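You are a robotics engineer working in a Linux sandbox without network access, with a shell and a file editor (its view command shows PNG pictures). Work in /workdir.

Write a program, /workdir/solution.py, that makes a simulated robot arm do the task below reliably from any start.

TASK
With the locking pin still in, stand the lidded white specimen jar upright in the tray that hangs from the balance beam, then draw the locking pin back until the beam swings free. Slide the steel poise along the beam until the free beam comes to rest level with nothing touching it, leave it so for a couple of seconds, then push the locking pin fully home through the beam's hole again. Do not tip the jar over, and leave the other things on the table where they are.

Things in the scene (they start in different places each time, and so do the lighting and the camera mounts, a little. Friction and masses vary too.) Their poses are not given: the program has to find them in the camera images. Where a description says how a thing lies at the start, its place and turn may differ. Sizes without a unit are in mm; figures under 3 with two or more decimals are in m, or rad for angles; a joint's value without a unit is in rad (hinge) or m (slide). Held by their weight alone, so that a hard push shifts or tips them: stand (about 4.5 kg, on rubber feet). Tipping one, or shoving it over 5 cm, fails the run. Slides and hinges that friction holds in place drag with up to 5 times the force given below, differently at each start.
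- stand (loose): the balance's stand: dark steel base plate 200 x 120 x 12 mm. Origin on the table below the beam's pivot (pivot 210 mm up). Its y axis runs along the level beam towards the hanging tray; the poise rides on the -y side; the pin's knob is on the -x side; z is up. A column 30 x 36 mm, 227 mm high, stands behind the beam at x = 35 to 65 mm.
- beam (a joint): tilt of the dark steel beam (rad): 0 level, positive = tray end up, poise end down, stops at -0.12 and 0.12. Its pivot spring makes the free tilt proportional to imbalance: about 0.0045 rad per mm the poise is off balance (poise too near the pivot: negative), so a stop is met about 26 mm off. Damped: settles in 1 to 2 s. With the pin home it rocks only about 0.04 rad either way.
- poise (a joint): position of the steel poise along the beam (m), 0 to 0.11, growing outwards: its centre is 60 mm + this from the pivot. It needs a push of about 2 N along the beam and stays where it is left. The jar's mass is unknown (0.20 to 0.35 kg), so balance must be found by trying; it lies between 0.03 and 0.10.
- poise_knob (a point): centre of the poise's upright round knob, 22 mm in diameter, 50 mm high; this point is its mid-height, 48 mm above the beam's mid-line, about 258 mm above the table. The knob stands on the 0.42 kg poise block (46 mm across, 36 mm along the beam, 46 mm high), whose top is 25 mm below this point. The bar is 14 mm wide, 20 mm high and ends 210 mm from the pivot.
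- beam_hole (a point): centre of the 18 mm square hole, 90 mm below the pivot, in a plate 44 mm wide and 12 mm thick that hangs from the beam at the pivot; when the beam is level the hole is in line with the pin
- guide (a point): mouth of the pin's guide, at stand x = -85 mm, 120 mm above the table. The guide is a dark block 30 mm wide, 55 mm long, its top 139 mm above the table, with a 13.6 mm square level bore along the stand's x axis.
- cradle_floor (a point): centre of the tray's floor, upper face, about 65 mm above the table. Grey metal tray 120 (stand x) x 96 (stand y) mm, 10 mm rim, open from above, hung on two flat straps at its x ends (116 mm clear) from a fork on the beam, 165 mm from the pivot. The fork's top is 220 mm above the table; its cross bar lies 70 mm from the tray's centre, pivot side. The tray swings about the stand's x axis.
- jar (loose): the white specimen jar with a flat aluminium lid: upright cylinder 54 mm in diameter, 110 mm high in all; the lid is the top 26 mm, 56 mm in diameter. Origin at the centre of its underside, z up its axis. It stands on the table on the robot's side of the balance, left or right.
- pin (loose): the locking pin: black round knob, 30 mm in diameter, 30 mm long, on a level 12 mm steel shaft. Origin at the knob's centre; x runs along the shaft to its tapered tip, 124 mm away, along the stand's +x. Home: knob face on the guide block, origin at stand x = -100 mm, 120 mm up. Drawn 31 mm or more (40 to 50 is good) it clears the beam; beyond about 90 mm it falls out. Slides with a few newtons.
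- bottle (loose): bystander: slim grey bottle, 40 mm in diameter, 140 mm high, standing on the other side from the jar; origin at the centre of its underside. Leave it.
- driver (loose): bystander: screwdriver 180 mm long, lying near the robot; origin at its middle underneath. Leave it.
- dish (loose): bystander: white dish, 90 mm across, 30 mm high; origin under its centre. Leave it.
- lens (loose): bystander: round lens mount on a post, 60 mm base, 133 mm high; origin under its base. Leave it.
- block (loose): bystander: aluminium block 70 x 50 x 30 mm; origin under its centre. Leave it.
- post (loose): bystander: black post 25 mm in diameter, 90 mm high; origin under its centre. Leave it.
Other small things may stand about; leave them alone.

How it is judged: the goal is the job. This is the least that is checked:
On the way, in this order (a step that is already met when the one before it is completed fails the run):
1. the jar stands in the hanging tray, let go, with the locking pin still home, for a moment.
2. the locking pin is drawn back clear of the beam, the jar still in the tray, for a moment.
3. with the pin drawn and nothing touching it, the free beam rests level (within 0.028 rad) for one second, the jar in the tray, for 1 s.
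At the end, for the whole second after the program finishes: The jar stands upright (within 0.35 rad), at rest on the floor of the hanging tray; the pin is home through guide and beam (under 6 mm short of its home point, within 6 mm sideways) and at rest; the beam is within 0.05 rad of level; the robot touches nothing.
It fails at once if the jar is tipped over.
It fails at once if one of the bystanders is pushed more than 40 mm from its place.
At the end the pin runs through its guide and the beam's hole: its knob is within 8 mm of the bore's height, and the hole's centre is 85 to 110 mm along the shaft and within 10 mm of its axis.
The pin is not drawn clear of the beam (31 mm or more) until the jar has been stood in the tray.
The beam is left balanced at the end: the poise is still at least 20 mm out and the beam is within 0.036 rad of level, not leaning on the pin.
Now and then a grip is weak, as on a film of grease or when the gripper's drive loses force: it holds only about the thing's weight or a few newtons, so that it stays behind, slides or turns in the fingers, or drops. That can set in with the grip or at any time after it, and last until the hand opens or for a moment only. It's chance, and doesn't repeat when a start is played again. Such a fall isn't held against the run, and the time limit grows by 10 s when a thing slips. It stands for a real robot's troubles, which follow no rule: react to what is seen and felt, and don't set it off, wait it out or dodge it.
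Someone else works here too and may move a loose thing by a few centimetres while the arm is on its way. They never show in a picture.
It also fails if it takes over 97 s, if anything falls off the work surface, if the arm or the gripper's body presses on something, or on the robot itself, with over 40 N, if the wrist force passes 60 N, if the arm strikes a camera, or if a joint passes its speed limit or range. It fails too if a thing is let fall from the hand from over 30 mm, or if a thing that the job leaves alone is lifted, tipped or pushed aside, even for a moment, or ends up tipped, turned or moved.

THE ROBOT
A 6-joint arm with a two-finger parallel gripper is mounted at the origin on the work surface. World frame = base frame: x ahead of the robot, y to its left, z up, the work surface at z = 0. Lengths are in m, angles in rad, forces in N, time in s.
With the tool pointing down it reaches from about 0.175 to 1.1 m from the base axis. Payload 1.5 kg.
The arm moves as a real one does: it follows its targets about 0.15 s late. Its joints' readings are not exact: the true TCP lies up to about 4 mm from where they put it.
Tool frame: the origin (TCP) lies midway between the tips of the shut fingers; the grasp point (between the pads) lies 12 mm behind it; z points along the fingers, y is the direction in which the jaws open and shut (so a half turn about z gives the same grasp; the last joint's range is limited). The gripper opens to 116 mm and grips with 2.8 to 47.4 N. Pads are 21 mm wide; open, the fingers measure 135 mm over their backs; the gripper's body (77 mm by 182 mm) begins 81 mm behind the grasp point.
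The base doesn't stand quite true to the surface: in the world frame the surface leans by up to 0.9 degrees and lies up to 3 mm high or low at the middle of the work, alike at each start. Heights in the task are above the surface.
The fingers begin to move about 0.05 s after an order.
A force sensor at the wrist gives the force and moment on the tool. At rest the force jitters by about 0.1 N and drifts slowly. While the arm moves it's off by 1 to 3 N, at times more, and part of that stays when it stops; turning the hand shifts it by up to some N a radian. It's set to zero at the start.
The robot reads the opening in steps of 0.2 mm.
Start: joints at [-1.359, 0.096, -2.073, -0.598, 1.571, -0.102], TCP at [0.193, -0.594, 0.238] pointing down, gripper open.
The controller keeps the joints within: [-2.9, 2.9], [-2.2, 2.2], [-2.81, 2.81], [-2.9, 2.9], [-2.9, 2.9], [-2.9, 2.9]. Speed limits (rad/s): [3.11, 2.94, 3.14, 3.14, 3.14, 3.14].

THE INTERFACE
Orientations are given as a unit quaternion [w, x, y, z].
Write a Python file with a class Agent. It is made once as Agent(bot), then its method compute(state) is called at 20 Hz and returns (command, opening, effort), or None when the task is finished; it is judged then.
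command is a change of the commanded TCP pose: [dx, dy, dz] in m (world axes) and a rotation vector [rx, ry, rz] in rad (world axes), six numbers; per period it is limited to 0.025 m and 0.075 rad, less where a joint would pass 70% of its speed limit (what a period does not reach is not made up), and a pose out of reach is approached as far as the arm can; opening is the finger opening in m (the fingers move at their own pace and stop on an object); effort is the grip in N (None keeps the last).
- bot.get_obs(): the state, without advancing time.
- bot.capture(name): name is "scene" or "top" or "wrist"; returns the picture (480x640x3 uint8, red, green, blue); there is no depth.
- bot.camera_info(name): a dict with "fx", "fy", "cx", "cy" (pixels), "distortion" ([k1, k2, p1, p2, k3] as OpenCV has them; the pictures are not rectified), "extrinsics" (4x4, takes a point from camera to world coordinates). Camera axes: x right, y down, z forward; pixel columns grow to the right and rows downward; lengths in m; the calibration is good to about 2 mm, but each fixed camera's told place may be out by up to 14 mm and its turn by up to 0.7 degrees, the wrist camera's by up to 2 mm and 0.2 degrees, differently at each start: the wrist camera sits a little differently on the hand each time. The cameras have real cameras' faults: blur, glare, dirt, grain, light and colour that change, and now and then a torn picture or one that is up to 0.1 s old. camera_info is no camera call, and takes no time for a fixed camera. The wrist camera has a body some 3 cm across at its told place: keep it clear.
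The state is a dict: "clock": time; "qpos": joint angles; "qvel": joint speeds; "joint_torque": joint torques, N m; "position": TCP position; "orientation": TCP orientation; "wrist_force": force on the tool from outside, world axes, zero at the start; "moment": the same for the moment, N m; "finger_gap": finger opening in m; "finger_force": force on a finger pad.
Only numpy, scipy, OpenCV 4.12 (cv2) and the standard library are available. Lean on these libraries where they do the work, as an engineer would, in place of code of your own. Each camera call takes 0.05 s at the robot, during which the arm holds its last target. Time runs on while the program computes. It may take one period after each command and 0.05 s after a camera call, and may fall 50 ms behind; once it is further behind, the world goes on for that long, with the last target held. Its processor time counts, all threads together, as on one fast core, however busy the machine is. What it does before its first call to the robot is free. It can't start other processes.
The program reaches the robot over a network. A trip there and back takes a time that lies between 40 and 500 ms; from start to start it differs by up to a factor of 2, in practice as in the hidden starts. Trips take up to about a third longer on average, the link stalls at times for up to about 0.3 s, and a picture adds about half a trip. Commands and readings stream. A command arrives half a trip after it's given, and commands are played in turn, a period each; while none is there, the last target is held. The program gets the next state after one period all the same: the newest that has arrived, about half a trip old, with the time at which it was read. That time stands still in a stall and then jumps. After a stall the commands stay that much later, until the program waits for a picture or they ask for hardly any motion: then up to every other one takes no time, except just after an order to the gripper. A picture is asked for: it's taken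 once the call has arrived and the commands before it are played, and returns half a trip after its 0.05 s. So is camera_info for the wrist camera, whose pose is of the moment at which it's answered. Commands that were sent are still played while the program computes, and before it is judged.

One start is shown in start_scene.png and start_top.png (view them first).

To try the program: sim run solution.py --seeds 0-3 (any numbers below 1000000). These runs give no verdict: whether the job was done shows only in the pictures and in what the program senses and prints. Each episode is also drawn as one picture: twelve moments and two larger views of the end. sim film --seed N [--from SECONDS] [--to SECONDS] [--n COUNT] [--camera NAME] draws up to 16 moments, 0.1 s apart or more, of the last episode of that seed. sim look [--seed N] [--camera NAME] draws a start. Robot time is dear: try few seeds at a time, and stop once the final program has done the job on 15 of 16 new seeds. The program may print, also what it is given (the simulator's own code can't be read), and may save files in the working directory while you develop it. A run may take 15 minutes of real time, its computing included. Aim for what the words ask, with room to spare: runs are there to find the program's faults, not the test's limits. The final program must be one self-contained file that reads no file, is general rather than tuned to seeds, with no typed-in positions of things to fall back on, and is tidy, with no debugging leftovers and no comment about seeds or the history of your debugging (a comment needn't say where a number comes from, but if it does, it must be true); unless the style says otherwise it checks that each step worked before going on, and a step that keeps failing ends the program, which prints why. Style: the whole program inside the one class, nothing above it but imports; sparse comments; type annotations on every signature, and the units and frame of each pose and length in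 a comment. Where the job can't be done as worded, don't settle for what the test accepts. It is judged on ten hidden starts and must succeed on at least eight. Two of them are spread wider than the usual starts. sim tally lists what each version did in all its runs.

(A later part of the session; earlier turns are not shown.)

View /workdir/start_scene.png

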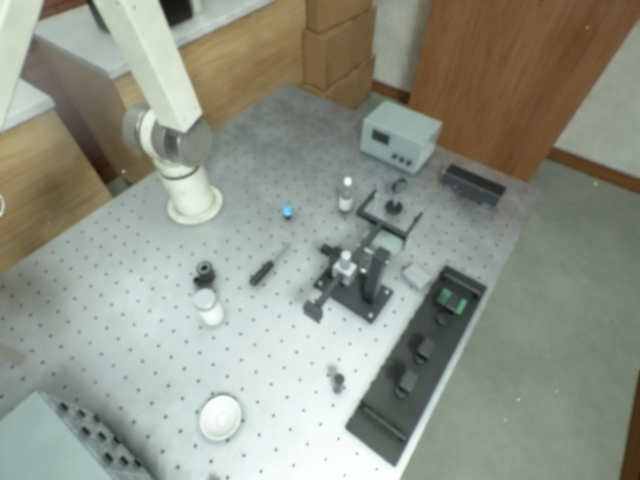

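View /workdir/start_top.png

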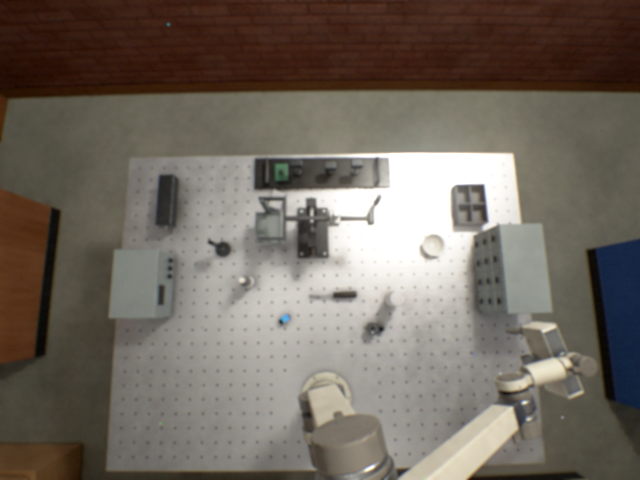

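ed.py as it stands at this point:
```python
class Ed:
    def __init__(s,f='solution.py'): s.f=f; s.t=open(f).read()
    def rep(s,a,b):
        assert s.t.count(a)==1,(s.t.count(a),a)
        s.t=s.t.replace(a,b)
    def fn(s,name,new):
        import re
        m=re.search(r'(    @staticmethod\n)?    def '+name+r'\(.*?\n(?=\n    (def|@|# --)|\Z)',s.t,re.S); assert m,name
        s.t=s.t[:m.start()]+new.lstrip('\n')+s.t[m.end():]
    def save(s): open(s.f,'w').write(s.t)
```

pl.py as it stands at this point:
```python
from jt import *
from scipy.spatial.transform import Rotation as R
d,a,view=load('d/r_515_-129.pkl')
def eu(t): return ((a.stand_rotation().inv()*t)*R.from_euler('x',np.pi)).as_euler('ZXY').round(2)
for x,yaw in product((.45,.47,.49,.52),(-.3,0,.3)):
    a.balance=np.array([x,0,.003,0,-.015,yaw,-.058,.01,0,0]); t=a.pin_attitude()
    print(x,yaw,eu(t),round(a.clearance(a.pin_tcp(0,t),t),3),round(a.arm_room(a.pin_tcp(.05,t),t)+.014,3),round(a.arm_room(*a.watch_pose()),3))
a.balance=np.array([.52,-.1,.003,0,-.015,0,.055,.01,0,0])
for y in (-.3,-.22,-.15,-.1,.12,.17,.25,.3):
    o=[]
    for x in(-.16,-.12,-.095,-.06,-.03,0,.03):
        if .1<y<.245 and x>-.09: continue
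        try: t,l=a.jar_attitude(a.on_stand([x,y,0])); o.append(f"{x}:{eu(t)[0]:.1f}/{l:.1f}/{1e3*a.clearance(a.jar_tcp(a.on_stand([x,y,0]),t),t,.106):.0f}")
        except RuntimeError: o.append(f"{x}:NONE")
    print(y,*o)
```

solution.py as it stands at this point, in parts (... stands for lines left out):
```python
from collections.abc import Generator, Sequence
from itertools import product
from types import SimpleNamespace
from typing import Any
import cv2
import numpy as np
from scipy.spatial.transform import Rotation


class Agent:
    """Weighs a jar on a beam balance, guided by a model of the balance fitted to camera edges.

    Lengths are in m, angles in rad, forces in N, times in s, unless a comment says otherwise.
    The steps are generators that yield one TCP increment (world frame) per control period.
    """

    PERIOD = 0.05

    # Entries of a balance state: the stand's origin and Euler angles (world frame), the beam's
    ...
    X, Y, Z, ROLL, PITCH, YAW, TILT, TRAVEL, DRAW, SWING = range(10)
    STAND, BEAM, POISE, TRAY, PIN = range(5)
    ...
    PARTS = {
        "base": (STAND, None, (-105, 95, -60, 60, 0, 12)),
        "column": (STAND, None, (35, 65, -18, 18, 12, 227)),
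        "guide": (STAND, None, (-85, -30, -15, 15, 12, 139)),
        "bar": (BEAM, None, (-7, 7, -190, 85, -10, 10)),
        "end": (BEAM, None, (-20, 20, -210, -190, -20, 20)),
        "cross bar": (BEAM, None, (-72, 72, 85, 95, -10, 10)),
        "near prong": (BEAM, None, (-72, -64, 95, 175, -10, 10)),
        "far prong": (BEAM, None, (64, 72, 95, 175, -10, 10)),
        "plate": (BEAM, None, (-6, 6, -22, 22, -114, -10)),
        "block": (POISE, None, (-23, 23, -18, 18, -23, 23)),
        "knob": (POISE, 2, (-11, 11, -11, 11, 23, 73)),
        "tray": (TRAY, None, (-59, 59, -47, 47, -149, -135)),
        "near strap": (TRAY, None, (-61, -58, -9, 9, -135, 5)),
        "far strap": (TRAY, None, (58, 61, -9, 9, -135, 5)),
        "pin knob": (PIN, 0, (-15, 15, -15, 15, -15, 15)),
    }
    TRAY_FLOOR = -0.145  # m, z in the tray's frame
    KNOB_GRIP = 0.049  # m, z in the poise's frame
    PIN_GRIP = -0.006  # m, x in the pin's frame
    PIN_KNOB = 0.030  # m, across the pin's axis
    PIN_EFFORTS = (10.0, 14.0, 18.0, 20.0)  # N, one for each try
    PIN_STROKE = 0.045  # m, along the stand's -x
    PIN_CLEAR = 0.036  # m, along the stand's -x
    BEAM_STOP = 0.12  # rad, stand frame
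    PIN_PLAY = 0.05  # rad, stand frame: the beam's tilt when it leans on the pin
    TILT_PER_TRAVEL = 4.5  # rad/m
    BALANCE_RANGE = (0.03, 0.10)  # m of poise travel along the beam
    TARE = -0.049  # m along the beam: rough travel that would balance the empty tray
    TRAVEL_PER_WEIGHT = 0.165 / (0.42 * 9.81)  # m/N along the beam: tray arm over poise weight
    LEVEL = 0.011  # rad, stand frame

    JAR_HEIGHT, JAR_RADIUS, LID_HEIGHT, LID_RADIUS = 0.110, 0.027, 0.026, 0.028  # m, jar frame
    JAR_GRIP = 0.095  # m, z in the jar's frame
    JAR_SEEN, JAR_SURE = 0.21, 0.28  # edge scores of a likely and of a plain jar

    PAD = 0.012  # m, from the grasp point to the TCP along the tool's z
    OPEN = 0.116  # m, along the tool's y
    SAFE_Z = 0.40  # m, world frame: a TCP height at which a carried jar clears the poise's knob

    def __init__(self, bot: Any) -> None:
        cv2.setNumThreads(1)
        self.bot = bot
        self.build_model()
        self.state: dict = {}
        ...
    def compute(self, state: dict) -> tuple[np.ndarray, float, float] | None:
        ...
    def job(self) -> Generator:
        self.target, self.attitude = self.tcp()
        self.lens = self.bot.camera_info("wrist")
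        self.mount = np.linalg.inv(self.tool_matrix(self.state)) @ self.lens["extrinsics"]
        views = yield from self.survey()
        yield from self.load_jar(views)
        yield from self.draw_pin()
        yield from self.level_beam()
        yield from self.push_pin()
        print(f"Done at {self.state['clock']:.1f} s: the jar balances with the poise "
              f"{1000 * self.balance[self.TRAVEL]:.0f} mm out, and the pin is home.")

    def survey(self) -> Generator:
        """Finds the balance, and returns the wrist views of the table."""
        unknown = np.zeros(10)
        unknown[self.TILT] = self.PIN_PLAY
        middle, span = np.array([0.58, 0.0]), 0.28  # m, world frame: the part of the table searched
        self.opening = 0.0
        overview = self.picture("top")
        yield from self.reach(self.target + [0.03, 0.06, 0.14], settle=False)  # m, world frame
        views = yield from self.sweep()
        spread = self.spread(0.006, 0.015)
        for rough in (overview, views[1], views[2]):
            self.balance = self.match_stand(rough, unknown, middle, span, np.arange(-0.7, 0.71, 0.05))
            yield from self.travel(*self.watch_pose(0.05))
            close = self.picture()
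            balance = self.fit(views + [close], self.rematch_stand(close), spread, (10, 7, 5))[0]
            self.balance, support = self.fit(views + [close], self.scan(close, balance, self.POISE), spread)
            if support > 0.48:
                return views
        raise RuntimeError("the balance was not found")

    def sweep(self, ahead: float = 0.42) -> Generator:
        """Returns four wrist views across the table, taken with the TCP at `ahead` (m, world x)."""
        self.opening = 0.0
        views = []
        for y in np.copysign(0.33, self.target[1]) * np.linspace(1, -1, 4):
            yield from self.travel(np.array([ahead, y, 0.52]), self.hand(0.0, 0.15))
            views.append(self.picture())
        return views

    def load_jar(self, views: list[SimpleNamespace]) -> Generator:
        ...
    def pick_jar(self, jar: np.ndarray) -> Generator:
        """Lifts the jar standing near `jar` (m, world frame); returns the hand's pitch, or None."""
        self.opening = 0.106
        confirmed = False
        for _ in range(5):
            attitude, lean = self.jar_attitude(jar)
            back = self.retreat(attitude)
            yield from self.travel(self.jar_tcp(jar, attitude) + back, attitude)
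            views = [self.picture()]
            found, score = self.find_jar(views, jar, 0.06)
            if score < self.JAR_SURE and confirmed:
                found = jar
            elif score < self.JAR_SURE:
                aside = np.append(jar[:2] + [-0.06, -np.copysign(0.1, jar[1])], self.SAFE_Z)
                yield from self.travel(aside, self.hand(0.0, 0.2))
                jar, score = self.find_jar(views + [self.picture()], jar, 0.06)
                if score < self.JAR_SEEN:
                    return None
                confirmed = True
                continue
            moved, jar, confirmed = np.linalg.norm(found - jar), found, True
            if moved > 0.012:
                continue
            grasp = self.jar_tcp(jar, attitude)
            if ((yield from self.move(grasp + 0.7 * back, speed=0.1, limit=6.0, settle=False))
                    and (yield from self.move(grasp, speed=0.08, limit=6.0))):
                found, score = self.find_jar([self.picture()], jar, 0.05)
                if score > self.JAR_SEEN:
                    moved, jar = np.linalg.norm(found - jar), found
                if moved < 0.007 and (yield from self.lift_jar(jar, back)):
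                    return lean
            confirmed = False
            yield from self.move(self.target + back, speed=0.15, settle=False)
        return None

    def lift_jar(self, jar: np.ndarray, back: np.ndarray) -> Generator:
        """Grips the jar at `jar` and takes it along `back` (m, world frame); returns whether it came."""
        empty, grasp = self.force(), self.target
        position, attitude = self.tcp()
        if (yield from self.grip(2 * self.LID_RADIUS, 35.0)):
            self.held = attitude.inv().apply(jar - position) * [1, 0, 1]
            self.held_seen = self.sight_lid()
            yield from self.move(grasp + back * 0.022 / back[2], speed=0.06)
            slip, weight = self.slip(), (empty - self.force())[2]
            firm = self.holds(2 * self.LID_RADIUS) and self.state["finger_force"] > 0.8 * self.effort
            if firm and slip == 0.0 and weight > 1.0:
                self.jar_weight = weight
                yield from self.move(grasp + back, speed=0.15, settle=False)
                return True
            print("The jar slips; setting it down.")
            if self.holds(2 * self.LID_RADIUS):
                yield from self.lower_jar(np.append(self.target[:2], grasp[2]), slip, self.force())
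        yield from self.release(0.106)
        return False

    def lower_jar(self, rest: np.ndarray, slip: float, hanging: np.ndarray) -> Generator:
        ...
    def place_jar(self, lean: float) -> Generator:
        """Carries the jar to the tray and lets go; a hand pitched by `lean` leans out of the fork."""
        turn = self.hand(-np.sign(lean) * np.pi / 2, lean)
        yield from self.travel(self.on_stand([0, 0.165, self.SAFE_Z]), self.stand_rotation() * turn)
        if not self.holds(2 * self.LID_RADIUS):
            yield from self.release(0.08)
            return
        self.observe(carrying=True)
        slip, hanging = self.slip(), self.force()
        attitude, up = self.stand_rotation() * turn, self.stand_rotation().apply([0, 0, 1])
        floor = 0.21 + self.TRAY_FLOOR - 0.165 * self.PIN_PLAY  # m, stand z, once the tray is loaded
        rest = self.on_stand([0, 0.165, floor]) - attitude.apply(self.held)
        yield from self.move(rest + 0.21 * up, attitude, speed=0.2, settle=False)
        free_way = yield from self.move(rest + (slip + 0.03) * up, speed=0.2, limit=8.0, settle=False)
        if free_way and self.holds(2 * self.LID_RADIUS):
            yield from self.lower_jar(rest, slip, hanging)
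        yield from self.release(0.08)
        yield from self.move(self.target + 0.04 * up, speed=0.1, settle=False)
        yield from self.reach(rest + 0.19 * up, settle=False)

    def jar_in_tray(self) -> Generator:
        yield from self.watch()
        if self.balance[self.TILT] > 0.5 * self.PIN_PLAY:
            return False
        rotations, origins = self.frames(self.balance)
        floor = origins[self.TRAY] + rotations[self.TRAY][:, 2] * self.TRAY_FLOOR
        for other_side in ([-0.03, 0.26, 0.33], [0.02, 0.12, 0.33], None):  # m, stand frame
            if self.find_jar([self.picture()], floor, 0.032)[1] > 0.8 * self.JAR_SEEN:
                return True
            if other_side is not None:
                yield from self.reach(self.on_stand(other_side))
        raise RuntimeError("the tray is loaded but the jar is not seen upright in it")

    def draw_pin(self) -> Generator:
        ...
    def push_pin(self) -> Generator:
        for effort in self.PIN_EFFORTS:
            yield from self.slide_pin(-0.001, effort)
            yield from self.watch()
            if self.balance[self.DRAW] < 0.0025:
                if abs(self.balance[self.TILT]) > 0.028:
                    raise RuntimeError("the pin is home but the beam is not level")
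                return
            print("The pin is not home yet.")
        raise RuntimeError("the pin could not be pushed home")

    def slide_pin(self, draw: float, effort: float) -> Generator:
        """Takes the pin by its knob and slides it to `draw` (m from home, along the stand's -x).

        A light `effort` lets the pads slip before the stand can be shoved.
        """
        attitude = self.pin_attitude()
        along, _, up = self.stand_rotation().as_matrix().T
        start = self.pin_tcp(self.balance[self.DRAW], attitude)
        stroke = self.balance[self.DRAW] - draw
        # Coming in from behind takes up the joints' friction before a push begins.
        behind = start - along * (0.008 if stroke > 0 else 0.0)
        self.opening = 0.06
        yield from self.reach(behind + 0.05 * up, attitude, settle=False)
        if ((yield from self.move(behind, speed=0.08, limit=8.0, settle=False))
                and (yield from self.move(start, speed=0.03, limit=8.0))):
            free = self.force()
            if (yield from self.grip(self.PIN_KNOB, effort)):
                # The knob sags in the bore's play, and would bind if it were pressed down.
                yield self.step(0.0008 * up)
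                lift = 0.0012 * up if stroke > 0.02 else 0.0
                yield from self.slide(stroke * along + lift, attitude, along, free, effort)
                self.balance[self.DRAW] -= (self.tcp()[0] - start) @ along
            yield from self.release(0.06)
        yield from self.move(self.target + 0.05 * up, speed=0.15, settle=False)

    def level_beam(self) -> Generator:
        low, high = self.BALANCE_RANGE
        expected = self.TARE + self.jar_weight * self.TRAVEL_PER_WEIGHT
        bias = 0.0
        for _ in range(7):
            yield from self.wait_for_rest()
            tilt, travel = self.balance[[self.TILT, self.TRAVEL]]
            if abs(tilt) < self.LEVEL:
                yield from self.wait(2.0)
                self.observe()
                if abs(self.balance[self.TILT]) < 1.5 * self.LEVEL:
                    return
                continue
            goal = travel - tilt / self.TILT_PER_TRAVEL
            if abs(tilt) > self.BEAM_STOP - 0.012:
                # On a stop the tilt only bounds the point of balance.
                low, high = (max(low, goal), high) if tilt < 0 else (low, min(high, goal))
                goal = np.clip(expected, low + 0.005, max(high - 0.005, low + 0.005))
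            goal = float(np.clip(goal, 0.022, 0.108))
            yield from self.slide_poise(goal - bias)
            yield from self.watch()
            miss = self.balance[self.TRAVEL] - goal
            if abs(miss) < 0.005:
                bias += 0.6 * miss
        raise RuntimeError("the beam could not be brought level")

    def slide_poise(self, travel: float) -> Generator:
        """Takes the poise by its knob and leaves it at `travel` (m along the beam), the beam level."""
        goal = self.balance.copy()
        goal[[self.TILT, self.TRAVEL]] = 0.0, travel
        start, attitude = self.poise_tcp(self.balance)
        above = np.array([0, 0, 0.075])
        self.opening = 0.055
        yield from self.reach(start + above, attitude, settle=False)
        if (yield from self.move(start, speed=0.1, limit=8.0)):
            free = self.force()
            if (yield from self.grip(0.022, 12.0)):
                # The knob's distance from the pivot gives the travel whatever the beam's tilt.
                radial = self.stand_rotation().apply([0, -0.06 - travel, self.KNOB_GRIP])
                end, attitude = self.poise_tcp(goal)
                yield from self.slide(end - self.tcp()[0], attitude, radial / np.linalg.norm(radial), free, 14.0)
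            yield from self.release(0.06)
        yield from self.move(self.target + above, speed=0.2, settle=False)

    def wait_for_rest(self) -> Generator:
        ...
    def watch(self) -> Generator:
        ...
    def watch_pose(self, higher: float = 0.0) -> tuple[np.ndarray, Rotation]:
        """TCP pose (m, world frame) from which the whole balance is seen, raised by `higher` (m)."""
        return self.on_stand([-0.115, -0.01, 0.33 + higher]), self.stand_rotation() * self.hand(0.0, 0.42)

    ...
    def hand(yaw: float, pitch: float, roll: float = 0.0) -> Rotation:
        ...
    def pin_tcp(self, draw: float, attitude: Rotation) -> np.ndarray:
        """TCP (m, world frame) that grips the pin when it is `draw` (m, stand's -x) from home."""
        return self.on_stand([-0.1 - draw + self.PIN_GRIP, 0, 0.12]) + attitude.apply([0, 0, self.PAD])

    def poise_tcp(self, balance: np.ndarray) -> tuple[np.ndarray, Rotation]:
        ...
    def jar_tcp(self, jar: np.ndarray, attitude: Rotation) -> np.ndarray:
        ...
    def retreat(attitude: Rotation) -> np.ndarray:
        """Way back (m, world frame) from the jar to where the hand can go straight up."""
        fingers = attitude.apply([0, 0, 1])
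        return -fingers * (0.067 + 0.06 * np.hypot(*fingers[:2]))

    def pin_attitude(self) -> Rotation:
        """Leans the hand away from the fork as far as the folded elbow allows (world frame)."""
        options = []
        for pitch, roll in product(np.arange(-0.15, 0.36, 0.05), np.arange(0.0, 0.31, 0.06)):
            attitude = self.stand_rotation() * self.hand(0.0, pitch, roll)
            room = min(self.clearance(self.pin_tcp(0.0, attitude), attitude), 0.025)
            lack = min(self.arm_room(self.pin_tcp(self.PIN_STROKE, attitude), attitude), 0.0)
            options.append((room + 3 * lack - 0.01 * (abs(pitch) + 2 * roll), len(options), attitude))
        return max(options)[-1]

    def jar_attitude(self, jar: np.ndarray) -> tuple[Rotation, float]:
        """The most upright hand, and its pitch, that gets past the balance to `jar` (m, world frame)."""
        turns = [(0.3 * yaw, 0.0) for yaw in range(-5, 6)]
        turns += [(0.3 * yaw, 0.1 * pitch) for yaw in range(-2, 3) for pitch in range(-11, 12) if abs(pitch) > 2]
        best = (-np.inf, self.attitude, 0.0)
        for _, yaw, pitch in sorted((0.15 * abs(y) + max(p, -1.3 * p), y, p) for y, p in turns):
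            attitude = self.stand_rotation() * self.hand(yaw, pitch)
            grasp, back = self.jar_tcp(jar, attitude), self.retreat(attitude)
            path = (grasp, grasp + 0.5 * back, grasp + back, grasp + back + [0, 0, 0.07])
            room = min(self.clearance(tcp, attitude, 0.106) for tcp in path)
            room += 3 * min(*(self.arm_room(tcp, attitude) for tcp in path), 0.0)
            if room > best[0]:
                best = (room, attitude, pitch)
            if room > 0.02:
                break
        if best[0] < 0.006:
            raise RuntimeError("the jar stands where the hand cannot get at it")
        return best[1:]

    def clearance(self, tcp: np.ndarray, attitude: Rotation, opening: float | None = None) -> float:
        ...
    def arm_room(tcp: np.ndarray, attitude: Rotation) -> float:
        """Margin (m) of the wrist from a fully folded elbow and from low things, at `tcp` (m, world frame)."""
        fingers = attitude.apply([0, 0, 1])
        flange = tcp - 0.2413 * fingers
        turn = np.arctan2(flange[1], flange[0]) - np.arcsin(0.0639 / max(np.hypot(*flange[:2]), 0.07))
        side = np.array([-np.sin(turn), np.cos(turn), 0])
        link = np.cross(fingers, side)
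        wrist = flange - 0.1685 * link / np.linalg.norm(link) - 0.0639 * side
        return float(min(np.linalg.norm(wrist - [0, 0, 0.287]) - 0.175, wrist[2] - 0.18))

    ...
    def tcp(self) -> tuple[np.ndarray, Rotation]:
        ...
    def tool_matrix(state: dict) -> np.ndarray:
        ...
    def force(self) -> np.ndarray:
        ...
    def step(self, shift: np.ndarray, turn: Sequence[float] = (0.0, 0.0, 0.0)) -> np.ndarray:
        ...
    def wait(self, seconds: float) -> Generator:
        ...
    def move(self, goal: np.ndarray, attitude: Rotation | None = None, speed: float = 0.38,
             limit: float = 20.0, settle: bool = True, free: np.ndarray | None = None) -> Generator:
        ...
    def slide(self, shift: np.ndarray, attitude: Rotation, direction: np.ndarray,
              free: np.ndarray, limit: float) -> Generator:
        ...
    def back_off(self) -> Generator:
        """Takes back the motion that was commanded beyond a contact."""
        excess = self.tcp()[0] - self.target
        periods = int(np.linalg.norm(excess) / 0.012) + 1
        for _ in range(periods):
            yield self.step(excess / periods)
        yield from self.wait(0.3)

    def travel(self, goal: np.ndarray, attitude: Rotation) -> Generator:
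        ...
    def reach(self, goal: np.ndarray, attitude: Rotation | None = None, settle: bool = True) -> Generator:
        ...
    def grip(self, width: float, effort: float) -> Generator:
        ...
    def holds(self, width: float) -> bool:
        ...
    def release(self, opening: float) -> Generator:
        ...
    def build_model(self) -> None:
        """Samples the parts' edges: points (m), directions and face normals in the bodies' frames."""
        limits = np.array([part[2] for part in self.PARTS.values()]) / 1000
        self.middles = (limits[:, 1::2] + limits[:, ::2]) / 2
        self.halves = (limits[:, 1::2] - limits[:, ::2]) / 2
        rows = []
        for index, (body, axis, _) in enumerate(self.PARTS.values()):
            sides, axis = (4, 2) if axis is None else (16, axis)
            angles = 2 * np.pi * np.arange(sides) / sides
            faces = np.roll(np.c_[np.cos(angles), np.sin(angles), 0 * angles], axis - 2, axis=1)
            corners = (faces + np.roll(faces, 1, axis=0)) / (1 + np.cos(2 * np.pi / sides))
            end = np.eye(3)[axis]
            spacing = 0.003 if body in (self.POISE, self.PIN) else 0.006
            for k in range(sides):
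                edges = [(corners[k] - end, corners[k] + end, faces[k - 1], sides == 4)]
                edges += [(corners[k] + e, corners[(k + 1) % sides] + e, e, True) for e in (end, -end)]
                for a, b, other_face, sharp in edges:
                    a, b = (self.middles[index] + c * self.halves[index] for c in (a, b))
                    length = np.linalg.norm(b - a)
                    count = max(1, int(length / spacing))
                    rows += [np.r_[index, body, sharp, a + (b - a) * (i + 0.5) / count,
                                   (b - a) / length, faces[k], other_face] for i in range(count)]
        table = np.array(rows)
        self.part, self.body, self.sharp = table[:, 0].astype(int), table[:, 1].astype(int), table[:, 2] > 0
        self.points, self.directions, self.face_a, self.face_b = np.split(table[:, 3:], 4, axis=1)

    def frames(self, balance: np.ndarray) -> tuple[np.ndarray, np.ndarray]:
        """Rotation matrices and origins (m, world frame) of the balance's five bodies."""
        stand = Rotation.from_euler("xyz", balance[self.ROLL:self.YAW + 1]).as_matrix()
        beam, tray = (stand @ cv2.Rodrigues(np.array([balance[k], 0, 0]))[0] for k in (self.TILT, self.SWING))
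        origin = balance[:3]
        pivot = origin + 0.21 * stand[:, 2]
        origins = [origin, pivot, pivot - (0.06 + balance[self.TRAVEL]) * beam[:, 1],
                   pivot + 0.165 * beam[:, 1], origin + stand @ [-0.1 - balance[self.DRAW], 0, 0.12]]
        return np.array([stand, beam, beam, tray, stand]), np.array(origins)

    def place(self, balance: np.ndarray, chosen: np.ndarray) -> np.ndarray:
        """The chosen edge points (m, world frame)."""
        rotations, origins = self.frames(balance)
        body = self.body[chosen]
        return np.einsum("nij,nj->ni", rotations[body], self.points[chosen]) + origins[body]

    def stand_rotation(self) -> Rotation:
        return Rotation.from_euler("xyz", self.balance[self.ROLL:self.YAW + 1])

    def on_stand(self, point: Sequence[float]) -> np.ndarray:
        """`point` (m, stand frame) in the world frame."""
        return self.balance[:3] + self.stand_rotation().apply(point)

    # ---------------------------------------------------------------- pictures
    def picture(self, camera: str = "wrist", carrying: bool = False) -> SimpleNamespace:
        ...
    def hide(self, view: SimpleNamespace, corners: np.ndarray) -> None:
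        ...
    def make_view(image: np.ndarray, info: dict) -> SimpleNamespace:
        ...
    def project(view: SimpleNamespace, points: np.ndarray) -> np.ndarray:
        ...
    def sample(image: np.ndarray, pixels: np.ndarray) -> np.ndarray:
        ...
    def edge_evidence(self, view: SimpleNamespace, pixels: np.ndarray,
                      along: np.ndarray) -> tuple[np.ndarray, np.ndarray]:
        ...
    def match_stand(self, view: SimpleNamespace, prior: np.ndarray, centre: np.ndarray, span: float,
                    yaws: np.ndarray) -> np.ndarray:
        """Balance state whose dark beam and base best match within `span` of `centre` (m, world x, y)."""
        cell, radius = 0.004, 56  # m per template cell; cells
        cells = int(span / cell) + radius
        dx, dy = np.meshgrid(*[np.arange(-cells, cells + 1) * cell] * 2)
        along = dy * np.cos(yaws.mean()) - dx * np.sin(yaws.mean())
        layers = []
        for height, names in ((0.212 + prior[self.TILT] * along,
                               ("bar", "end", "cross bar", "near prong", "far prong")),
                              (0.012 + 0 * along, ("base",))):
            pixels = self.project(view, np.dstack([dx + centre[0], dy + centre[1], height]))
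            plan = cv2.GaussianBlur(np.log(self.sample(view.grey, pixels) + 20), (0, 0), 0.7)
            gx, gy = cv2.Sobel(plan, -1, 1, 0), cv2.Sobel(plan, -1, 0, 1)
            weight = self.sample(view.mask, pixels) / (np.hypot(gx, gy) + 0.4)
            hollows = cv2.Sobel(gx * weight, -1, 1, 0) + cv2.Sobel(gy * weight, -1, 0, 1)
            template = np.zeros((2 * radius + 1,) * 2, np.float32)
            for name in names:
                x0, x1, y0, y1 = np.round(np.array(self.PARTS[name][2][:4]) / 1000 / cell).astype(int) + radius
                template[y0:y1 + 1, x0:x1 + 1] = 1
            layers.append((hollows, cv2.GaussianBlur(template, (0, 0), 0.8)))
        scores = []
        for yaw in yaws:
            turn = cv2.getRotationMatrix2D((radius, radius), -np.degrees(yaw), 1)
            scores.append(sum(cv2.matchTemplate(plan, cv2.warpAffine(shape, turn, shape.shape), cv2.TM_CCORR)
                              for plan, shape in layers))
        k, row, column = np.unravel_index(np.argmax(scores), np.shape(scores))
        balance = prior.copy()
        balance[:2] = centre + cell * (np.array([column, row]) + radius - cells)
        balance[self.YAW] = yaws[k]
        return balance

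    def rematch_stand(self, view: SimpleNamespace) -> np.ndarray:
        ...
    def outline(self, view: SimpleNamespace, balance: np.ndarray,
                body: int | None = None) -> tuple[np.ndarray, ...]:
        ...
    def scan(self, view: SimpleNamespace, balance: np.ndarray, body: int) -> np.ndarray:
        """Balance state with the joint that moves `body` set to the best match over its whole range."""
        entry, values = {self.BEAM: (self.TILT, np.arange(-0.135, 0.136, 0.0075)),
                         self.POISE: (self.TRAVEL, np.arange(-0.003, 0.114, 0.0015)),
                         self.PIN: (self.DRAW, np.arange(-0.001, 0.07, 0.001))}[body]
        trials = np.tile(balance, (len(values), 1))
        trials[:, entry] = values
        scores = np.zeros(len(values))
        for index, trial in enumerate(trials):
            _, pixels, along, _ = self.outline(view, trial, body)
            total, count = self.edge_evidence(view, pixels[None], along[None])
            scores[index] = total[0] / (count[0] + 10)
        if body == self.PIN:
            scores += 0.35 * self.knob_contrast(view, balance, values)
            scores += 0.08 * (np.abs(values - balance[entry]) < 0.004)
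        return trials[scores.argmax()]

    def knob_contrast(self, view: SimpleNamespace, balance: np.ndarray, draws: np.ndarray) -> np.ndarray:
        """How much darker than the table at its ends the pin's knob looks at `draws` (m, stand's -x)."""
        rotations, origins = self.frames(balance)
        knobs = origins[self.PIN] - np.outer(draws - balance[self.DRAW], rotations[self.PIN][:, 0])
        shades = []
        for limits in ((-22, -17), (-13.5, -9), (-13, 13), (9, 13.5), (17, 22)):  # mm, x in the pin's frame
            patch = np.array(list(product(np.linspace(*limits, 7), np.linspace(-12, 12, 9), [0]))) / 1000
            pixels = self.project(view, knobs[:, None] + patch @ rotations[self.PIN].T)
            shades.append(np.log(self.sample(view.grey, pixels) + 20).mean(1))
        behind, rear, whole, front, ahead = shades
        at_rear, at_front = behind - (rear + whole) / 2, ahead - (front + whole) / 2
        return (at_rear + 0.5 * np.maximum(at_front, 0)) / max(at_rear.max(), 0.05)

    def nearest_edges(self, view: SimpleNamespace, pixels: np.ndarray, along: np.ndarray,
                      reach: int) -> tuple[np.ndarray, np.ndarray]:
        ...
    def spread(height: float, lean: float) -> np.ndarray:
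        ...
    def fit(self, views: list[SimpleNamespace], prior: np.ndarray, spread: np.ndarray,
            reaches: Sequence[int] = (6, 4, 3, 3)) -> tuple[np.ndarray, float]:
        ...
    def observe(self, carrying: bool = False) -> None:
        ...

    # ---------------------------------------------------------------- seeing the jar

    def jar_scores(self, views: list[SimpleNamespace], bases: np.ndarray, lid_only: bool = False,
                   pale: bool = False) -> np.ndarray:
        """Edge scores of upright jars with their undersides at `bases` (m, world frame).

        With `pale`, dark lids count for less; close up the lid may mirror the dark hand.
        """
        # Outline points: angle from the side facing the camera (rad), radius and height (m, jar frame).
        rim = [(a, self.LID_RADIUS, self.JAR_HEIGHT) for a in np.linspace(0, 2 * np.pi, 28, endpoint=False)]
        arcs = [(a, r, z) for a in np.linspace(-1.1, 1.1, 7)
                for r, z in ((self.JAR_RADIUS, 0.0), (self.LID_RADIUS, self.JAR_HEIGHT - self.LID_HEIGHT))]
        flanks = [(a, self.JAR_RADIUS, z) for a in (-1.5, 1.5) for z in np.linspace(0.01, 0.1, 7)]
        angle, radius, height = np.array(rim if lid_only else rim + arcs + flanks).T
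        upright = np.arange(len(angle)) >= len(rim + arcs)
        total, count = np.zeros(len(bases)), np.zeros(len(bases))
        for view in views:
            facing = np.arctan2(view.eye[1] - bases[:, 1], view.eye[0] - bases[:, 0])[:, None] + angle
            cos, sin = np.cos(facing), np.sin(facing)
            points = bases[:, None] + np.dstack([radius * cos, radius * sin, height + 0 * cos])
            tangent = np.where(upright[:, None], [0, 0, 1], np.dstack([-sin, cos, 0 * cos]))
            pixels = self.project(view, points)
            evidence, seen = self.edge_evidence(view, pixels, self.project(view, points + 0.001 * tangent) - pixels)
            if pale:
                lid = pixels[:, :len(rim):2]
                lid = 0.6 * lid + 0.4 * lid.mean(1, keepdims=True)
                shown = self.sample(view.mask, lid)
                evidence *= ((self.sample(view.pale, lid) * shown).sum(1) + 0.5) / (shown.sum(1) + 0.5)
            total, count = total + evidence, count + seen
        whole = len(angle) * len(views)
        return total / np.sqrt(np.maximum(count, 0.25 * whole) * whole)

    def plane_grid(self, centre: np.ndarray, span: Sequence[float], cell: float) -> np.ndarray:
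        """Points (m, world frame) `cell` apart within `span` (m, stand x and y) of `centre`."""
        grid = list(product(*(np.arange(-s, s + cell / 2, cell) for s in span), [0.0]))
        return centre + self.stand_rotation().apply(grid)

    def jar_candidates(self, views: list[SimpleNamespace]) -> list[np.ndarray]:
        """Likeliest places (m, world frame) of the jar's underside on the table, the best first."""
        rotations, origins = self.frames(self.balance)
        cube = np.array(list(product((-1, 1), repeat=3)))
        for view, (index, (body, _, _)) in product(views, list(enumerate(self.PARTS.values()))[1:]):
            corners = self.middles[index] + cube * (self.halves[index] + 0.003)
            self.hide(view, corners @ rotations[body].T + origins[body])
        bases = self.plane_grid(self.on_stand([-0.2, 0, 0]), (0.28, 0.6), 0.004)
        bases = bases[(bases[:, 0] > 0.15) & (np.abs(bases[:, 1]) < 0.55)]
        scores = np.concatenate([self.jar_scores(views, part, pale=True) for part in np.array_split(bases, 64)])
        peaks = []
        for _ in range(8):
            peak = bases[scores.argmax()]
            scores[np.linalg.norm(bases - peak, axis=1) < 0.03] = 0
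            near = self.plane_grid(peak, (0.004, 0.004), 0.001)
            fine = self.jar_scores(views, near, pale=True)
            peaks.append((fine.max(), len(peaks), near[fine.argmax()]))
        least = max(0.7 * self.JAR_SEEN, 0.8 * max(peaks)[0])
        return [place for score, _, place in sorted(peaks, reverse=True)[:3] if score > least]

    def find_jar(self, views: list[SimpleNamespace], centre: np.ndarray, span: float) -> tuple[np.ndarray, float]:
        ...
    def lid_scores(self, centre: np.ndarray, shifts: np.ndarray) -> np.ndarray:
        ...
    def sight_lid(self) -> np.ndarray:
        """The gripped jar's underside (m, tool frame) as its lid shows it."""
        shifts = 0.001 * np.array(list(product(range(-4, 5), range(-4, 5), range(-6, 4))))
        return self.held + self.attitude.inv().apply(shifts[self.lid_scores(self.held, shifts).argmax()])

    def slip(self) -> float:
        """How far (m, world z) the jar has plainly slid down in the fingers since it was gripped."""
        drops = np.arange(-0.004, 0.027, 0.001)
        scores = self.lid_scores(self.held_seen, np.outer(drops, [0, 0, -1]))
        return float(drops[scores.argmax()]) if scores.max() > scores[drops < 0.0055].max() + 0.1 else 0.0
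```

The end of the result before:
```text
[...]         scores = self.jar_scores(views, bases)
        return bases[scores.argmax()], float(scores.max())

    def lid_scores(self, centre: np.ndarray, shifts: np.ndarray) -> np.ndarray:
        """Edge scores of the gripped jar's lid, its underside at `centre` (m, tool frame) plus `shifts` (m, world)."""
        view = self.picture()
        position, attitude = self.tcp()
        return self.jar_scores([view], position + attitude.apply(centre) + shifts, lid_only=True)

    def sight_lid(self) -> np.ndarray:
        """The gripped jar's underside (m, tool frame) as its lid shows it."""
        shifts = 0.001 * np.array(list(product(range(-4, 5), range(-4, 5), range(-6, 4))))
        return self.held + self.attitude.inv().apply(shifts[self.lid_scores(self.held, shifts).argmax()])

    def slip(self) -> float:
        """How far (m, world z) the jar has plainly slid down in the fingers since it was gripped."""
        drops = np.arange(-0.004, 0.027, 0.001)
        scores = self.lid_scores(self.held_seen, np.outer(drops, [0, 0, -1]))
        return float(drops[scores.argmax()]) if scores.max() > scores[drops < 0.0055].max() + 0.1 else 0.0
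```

```bash
cd /workdir; cat > e6.py <<'E'
from ed import Ed
e=Ed()
R=e.rep
R("    TRAY_FLOOR = -0.145","""    PIVOT_HEIGHT = 0.21  # m, z in the stand frame
    TRAY_ARM, POISE_ARM = 0.165, 0.06  # m from the pivot along the beam: to the tray, to travel zero
    PIN_HOME = np.array([-0.1, 0.0, 0.12])  # m, stand frame
    TRAY_FLOOR = -0.145""")
R("    KNOB_GRIP = 0.049  # m, z in the poise's frame\n","    KNOB_GRIP = 0.049  # m, z in the poise's frame\n    POISE_KNOB = 0.022  # m, across the knob's axis\n")
R("TRAVEL_PER_WEIGHT = 0.165 / (","TRAVEL_PER_WEIGHT = TRAY_ARM / (")
R("    OPEN = 0.116  # m, along the tool's y\n","""    # Finger openings (m, tool y): widest, at the jar, in the fork, at a knob.
    OPEN, OPEN_JAR, OPEN_FORK, OPEN_KNOB = 0.116, 0.106, 0.08, 0.06
""")
e.t=e.t.replace("0.106)","self.OPEN_JAR)").replace("self.opening = 0.106","self.opening = self.OPEN_JAR").replace("release(0.08)","release(self.OPEN_FORK)").replace("release(0.06)","release(self.OPEN_KNOB)").replace("self.opening = 0.06\n","self.opening = self.OPEN_KNOB\n").replace("self.opening = 0.055\n","self.opening = self.OPEN_KNOB\n")
R("self.grip(0.022, 12.0)","self.grip(self.POISE_KNOB, 12.0)")
R("[0, 0.165, self.SAFE_Z]","[0, self.TRAY_ARM, self.SAFE_Z]")
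R("floor = 0.21 + self.TRAY_FLOOR - 0.165 * self.PIN_PLAY  # m, stand z, once the tray is loaded","floor = self.PIVOT_HEIGHT + self.TRAY_FLOOR - self.TRAY_ARM * self.PIN_PLAY  # m, stand z, tray loaded")
R("self.on_stand([0, 0.165, floor]) - attitude.apply(self.held)","self.on_stand([0, self.TRAY_ARM, floor]) - attitude.apply(self.held)  # m, TCP, world frame")
R("[0, -0.06 - travel, self.KNOB_GRIP]","[0, -self.POISE_ARM - travel, self.KNOB_GRIP]")
R("self.on_stand([-0.1 - draw + self.PIN_GRIP, 0, 0.12])","self.on_stand(self.PIN_HOME + [self.PIN_GRIP - draw, 0, 0])")
R('''        pivot = origin + 0.21 * stand[:, 2]
        origins = [origin, pivot, pivot - (0.06 + balance[self.TRAVEL]) * beam[:, 1],
                   pivot + 0.165 * beam[:, 1], origin + stand @ [-0.1 - balance[self.DRAW], 0, 0.12]]
''','''        pivot = origin + self.PIVOT_HEIGHT * stand[:, 2]
        origins = [origin, pivot, pivot - (self.POISE_ARM + balance[self.TRAVEL]) * beam[:, 1],
                   pivot + self.TRAY_ARM * beam[:, 1], origin + stand @ (self.PIN_HOME - [balance[self.DRAW], 0, 0])]
''')
R('''            lack = min(self.arm_room(self.pin_tcp(self.PIN_STROKE, attitude), attitude), 0.0)
            options.append((room + 3 * lack - 0.01 * (abs(pitch) + 2 * roll), len(options), attitude))
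''','''            fold = self.arm_room(self.pin_tcp(self.PIN_STROKE, attitude), attitude)
            merit = room + 3 * min(fold, 0.0) + 0.3 * min(fold, 0.007) - 0.01 * (abs(pitch) + 2 * roll)
            options.append((merit, len(options), attitude))
''')
R("attitude), attitude), 0.025)\n","attitude), attitude), 0.025)  # m, any direction\n")
R("- [0, 0, 0.287]) - 0.175, wrist[2] - 0.18))","- shoulder) - 0.168, wrist[2] - 0.18))  # m, world frame")
R('''        fingers = attitude.apply([0, 0, 1])
        flange = tcp - 0.2413 * fingers
        turn = np.arctan2(flange[1], flange[0]) - np.arcsin(0.0639 / max(np.hypot(*flange[:2]), 0.07))
''','''        shoulder = np.array([0, 0, 0.287])  # m, world frame
        hand_length, link_length, offset = 0.2413, 0.1685, 0.0639  # m: along tool z, along the link, sideways
        fingers = attitude.apply([0, 0, 1])
        flange = tcp - hand_length * fingers
        turn = np.arctan2(flange[1], flange[0]) - np.arcsin(offset / max(np.hypot(*flange[:2]), offset))
''')
R("flange - 0.1685 * link / np.linalg.norm(link) - 0.0639 * side","flange - link_length * link / np.linalg.norm(link) - offset * side")
R('''{1000 * self.balance[self.TRAVEL]:.0f} mm out, and the pin is home.")''','''{1000 * self.balance[self.TRAVEL]:.0f} mm out (tilt {self.balance[self.TILT]:+.3f} rad), "
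              "and the pin is home.")''')
R("Lengths are in m, angles in rad, forces in N, times in s, unless a comment says otherwise.","Lengths are in m, angles in rad, forces in N and times in s, and poses and distances are in the\n    world frame, unless a comment says otherwise.")
for a,c in [
 ("self.travel(np.array([ahead, y, 0.52]), self.hand(0.0, 0.15))","m, world frame"),
 ("-np.copysign(0.1, jar[1])], self.SAFE_Z)","m, world"),
 ("            if moved > 0.012:","m, world frame"),
 ("grasp + back * 0.022 / back[2], speed=0.06)","m, world z"),
 ("rest + 0.21 * up, attitude, speed=0.2, settle=False)","m, stand z"),
 ("self.target + 0.04 * up, speed=0.1, settle=False)","m, stand z"),
 ("self.reach(rest + 0.19 * up, settle=False)","m, stand z"),
 ("self.slide_pin(-0.001, effort)","m, stand's -x"),
 ("if self.balance[self.DRAW] < 0.0025:","m, stand's -x"),
 ("along * (0.008 if stroke > 0 else 0.0)","m, stand x"),
 ("behind + 0.05 * up, attitude, settle=False)","m, stand z"),
 ("yield self.step(0.0008 * up)","m, stand z"),
 ("if stroke > 0.02 else 0.0","m, stand frame"),
 ("self.target + 0.05 * up, speed=0.15, settle=False)","m, stand z"),
 ("        bias = 0.0","m along the beam, as are goal and miss: how far the poise lands beyond its aim"),
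 ("above = np.array([0, 0, 0.075])","m, world frame"),
 ("spacing = 0.003 if body in (self.POISE, self.PIN) else 0.006","m along an edge"),
 ("self.on_stand([-0.2, 0, 0]), (0.28, 0.6), 0.004)","m, stand frame"),
 ("(np.abs(bases[:, 1]) < 0.55)]","m, world frame"),
 ("range(-4, 5), range(-6, 4))))","m, world frame"),
 ("self.arm_room(tcp, attitude) for tcp in path), 0.0)","m, any direction"),
 ]:
    R(a+"\n",a+"  # "+c+"\n")
R('''        return self.on_stand([-0.115, -0.01, 0.33 + higher]), self.stand_rotation() * self.hand(0.0, 0.42)''','''        position = [-0.115, -0.01, 0.33 + higher]  # m, stand frame
        return self.on_stand(position), self.stand_rotation() * self.hand(0.0, 0.42)''')
R("        entry, values = {self.BEAM","        # Ranges in the stand frame: rad for the beam, m for the poise and the pin.\n        entry, values = {self.BEAM")
R("        layers = []\n","        layers = []  # plans at the heights (m, stand z) of the beam and of the base plate\n")
R("    def stand_rotation(self) -> Rotation:\n",'    def stand_rotation(self) -> Rotation:\n        """Stand frame to world frame."""\n')
R('''"""Takes back the motion that was commanded beyond a contact."""''','''"""Takes back the motion (m, world frame) that was commanded beyond a contact."""''')
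R('''        With `pale`, dark lids count for less; close up the lid may mirror the dark hand.''','''        With `pale`, dark lids count for less; that suits far views only, as the hand shades a near lid.''')
e.save()
E
python3 e6.py && awk 'length>120{print FILENAME": "FNR}' solution.py; python3 pl.py | head -12; python3 -m pyflakes solution.py 2>/dev/null; sim run solution.py --seeds 100-107 | grep -v drawn
```

```text
0.45 -0.3 [-0.    0.12  0.15] 0.004 0.013 0.042
0.45 0 [-0.    0.12  0.15] 0.004 0.021 0.038
0.45 0.3 [-0.   0.3 -0.1] 0.025 0.01 0.062
0.47 -0.3 [-0.    0.12  0.1 ] 0.005 0.018 0.05
0.47 0 [-0.    0.18  0.05] 0.007 0.012 0.045
0.47 0.3 [-0.   0.3 -0.1] 0.025 0.026 0.068
0.49 -0.3 [-0.    0.18  0.05] 0.007 0.018 0.06
0.49 0 [-0.    0.18  0.  ] 0.01 0.016 0.054
0.49 0.3 [-0.   0.3 -0.1] 0.025 0.043 0.076
0.52 -0.3 [-0.    0.24 -0.05] 0.018 0.016 0.077
0.52 0 [-0.   0.3 -0.1] 0.025 0.022 0.07
0.52 0.3 [-0.    0.24 -0.2 ] 0.026 0.036 0.091
seed 100: ran (66.03 s, 2.89 s of it while the program computed)
  peaks (forces smoothed over 0.04 s; joint_speed as a share of its limit): {'wrist_N': 20.85, 'joint_speed': 0.42}
  printed:
    Done at 64.5 s: the jar balances with the poise 68 mm out (tilt -0.003 rad), and the pin is home.
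seed 101: ran (57.86 s, 2.34 s of it while the program computed)
  peaks (forces smoothed over 0.04 s; joint_speed as a share of its limit): {'wrist_N': 22.01, 'joint_speed': 0.43}
  printed:
    The grip is weak.
    Done at 56.4 s: the jar balances with the poise 90 mm out (tilt +0.004 rad), and the pin is home.
seed 102: ran (55.78 s, 2.53 s of it while the program computed)
  peaks (forces smoothed over 0.04 s; joint_speed as a share of its limit): {'wrist_N': 18.29, 'joint_speed': 0.39}; upsets: ['jar was moved 26 mm at 13.3 s']
  printed:
    Done at 54.3 s: the jar balances with the poise 50 mm out (tilt -0.006 rad), and the pin is home.
seed 103: ran (65.59 s, 2.98 s of it while the program computed)
  peaks (forces smoothed over 0.04 s; joint_speed as a share of its limit): {'wrist_N': 20.05, 'joint_speed': 0.36}; upsets: ['jar was moved 18 mm at 13.7 s']
  printed:
    Done at 64.1 s: the jar balances with the poise 77 mm out (tilt +0.003 rad), and the pin is home.
seed 104: ran (64.05 s, 2.73 s of it while the program computed)
  peaks (forces smoothed over 0.04 s; joint_speed as a share of its limit): {'wrist_N': 18.81, 'joint_speed': 0.44}
  printed:
    Done at 62.6 s: the jar balances with the poise 89 mm out (tilt +0.003 rad), and the pin is home.
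seed 105: ran (75.94 s, 2.93 s of it while the program computed)
  peaks (forces smoothed over 0.04 s; joint_speed as a share of its limit): {'wrist_N': 19.06, 'joint_speed': 0.37}; upsets: ['jar was moved 29 mm at 13.4 s']
  printed:
    Done at 74.5 s: the jar balances with the poise 75 mm out (tilt +0.008 rad), and the pin is home.
seed 106: ran (62.43 s, 2.55 s of it while the program computed)
  peaks (forces smoothed over 0.04 s; joint_speed as a share of its limit): {'wrist_N': 20.45, 'joint_speed': 0.41}
  printed:
    The jar slips; setting it down.
    Done at 61.0 s: the jar balances with the poise 50 mm out (tilt -0.002 rad), and the pin is home.
seed 107: ran (65.64 s, 2.85 s of it while the program computed)
  peaks (forces smoothed over 0.04 s; joint_speed as a share of its limit): {'wrist_N': 19.2, 'joint_speed': 0.44}
  printed:
    The grip is weak.
    Done at 64.2 s: the jar balances with the poise 63 mm out (tilt +0.004 rad), and the pin is home.
8 run
```

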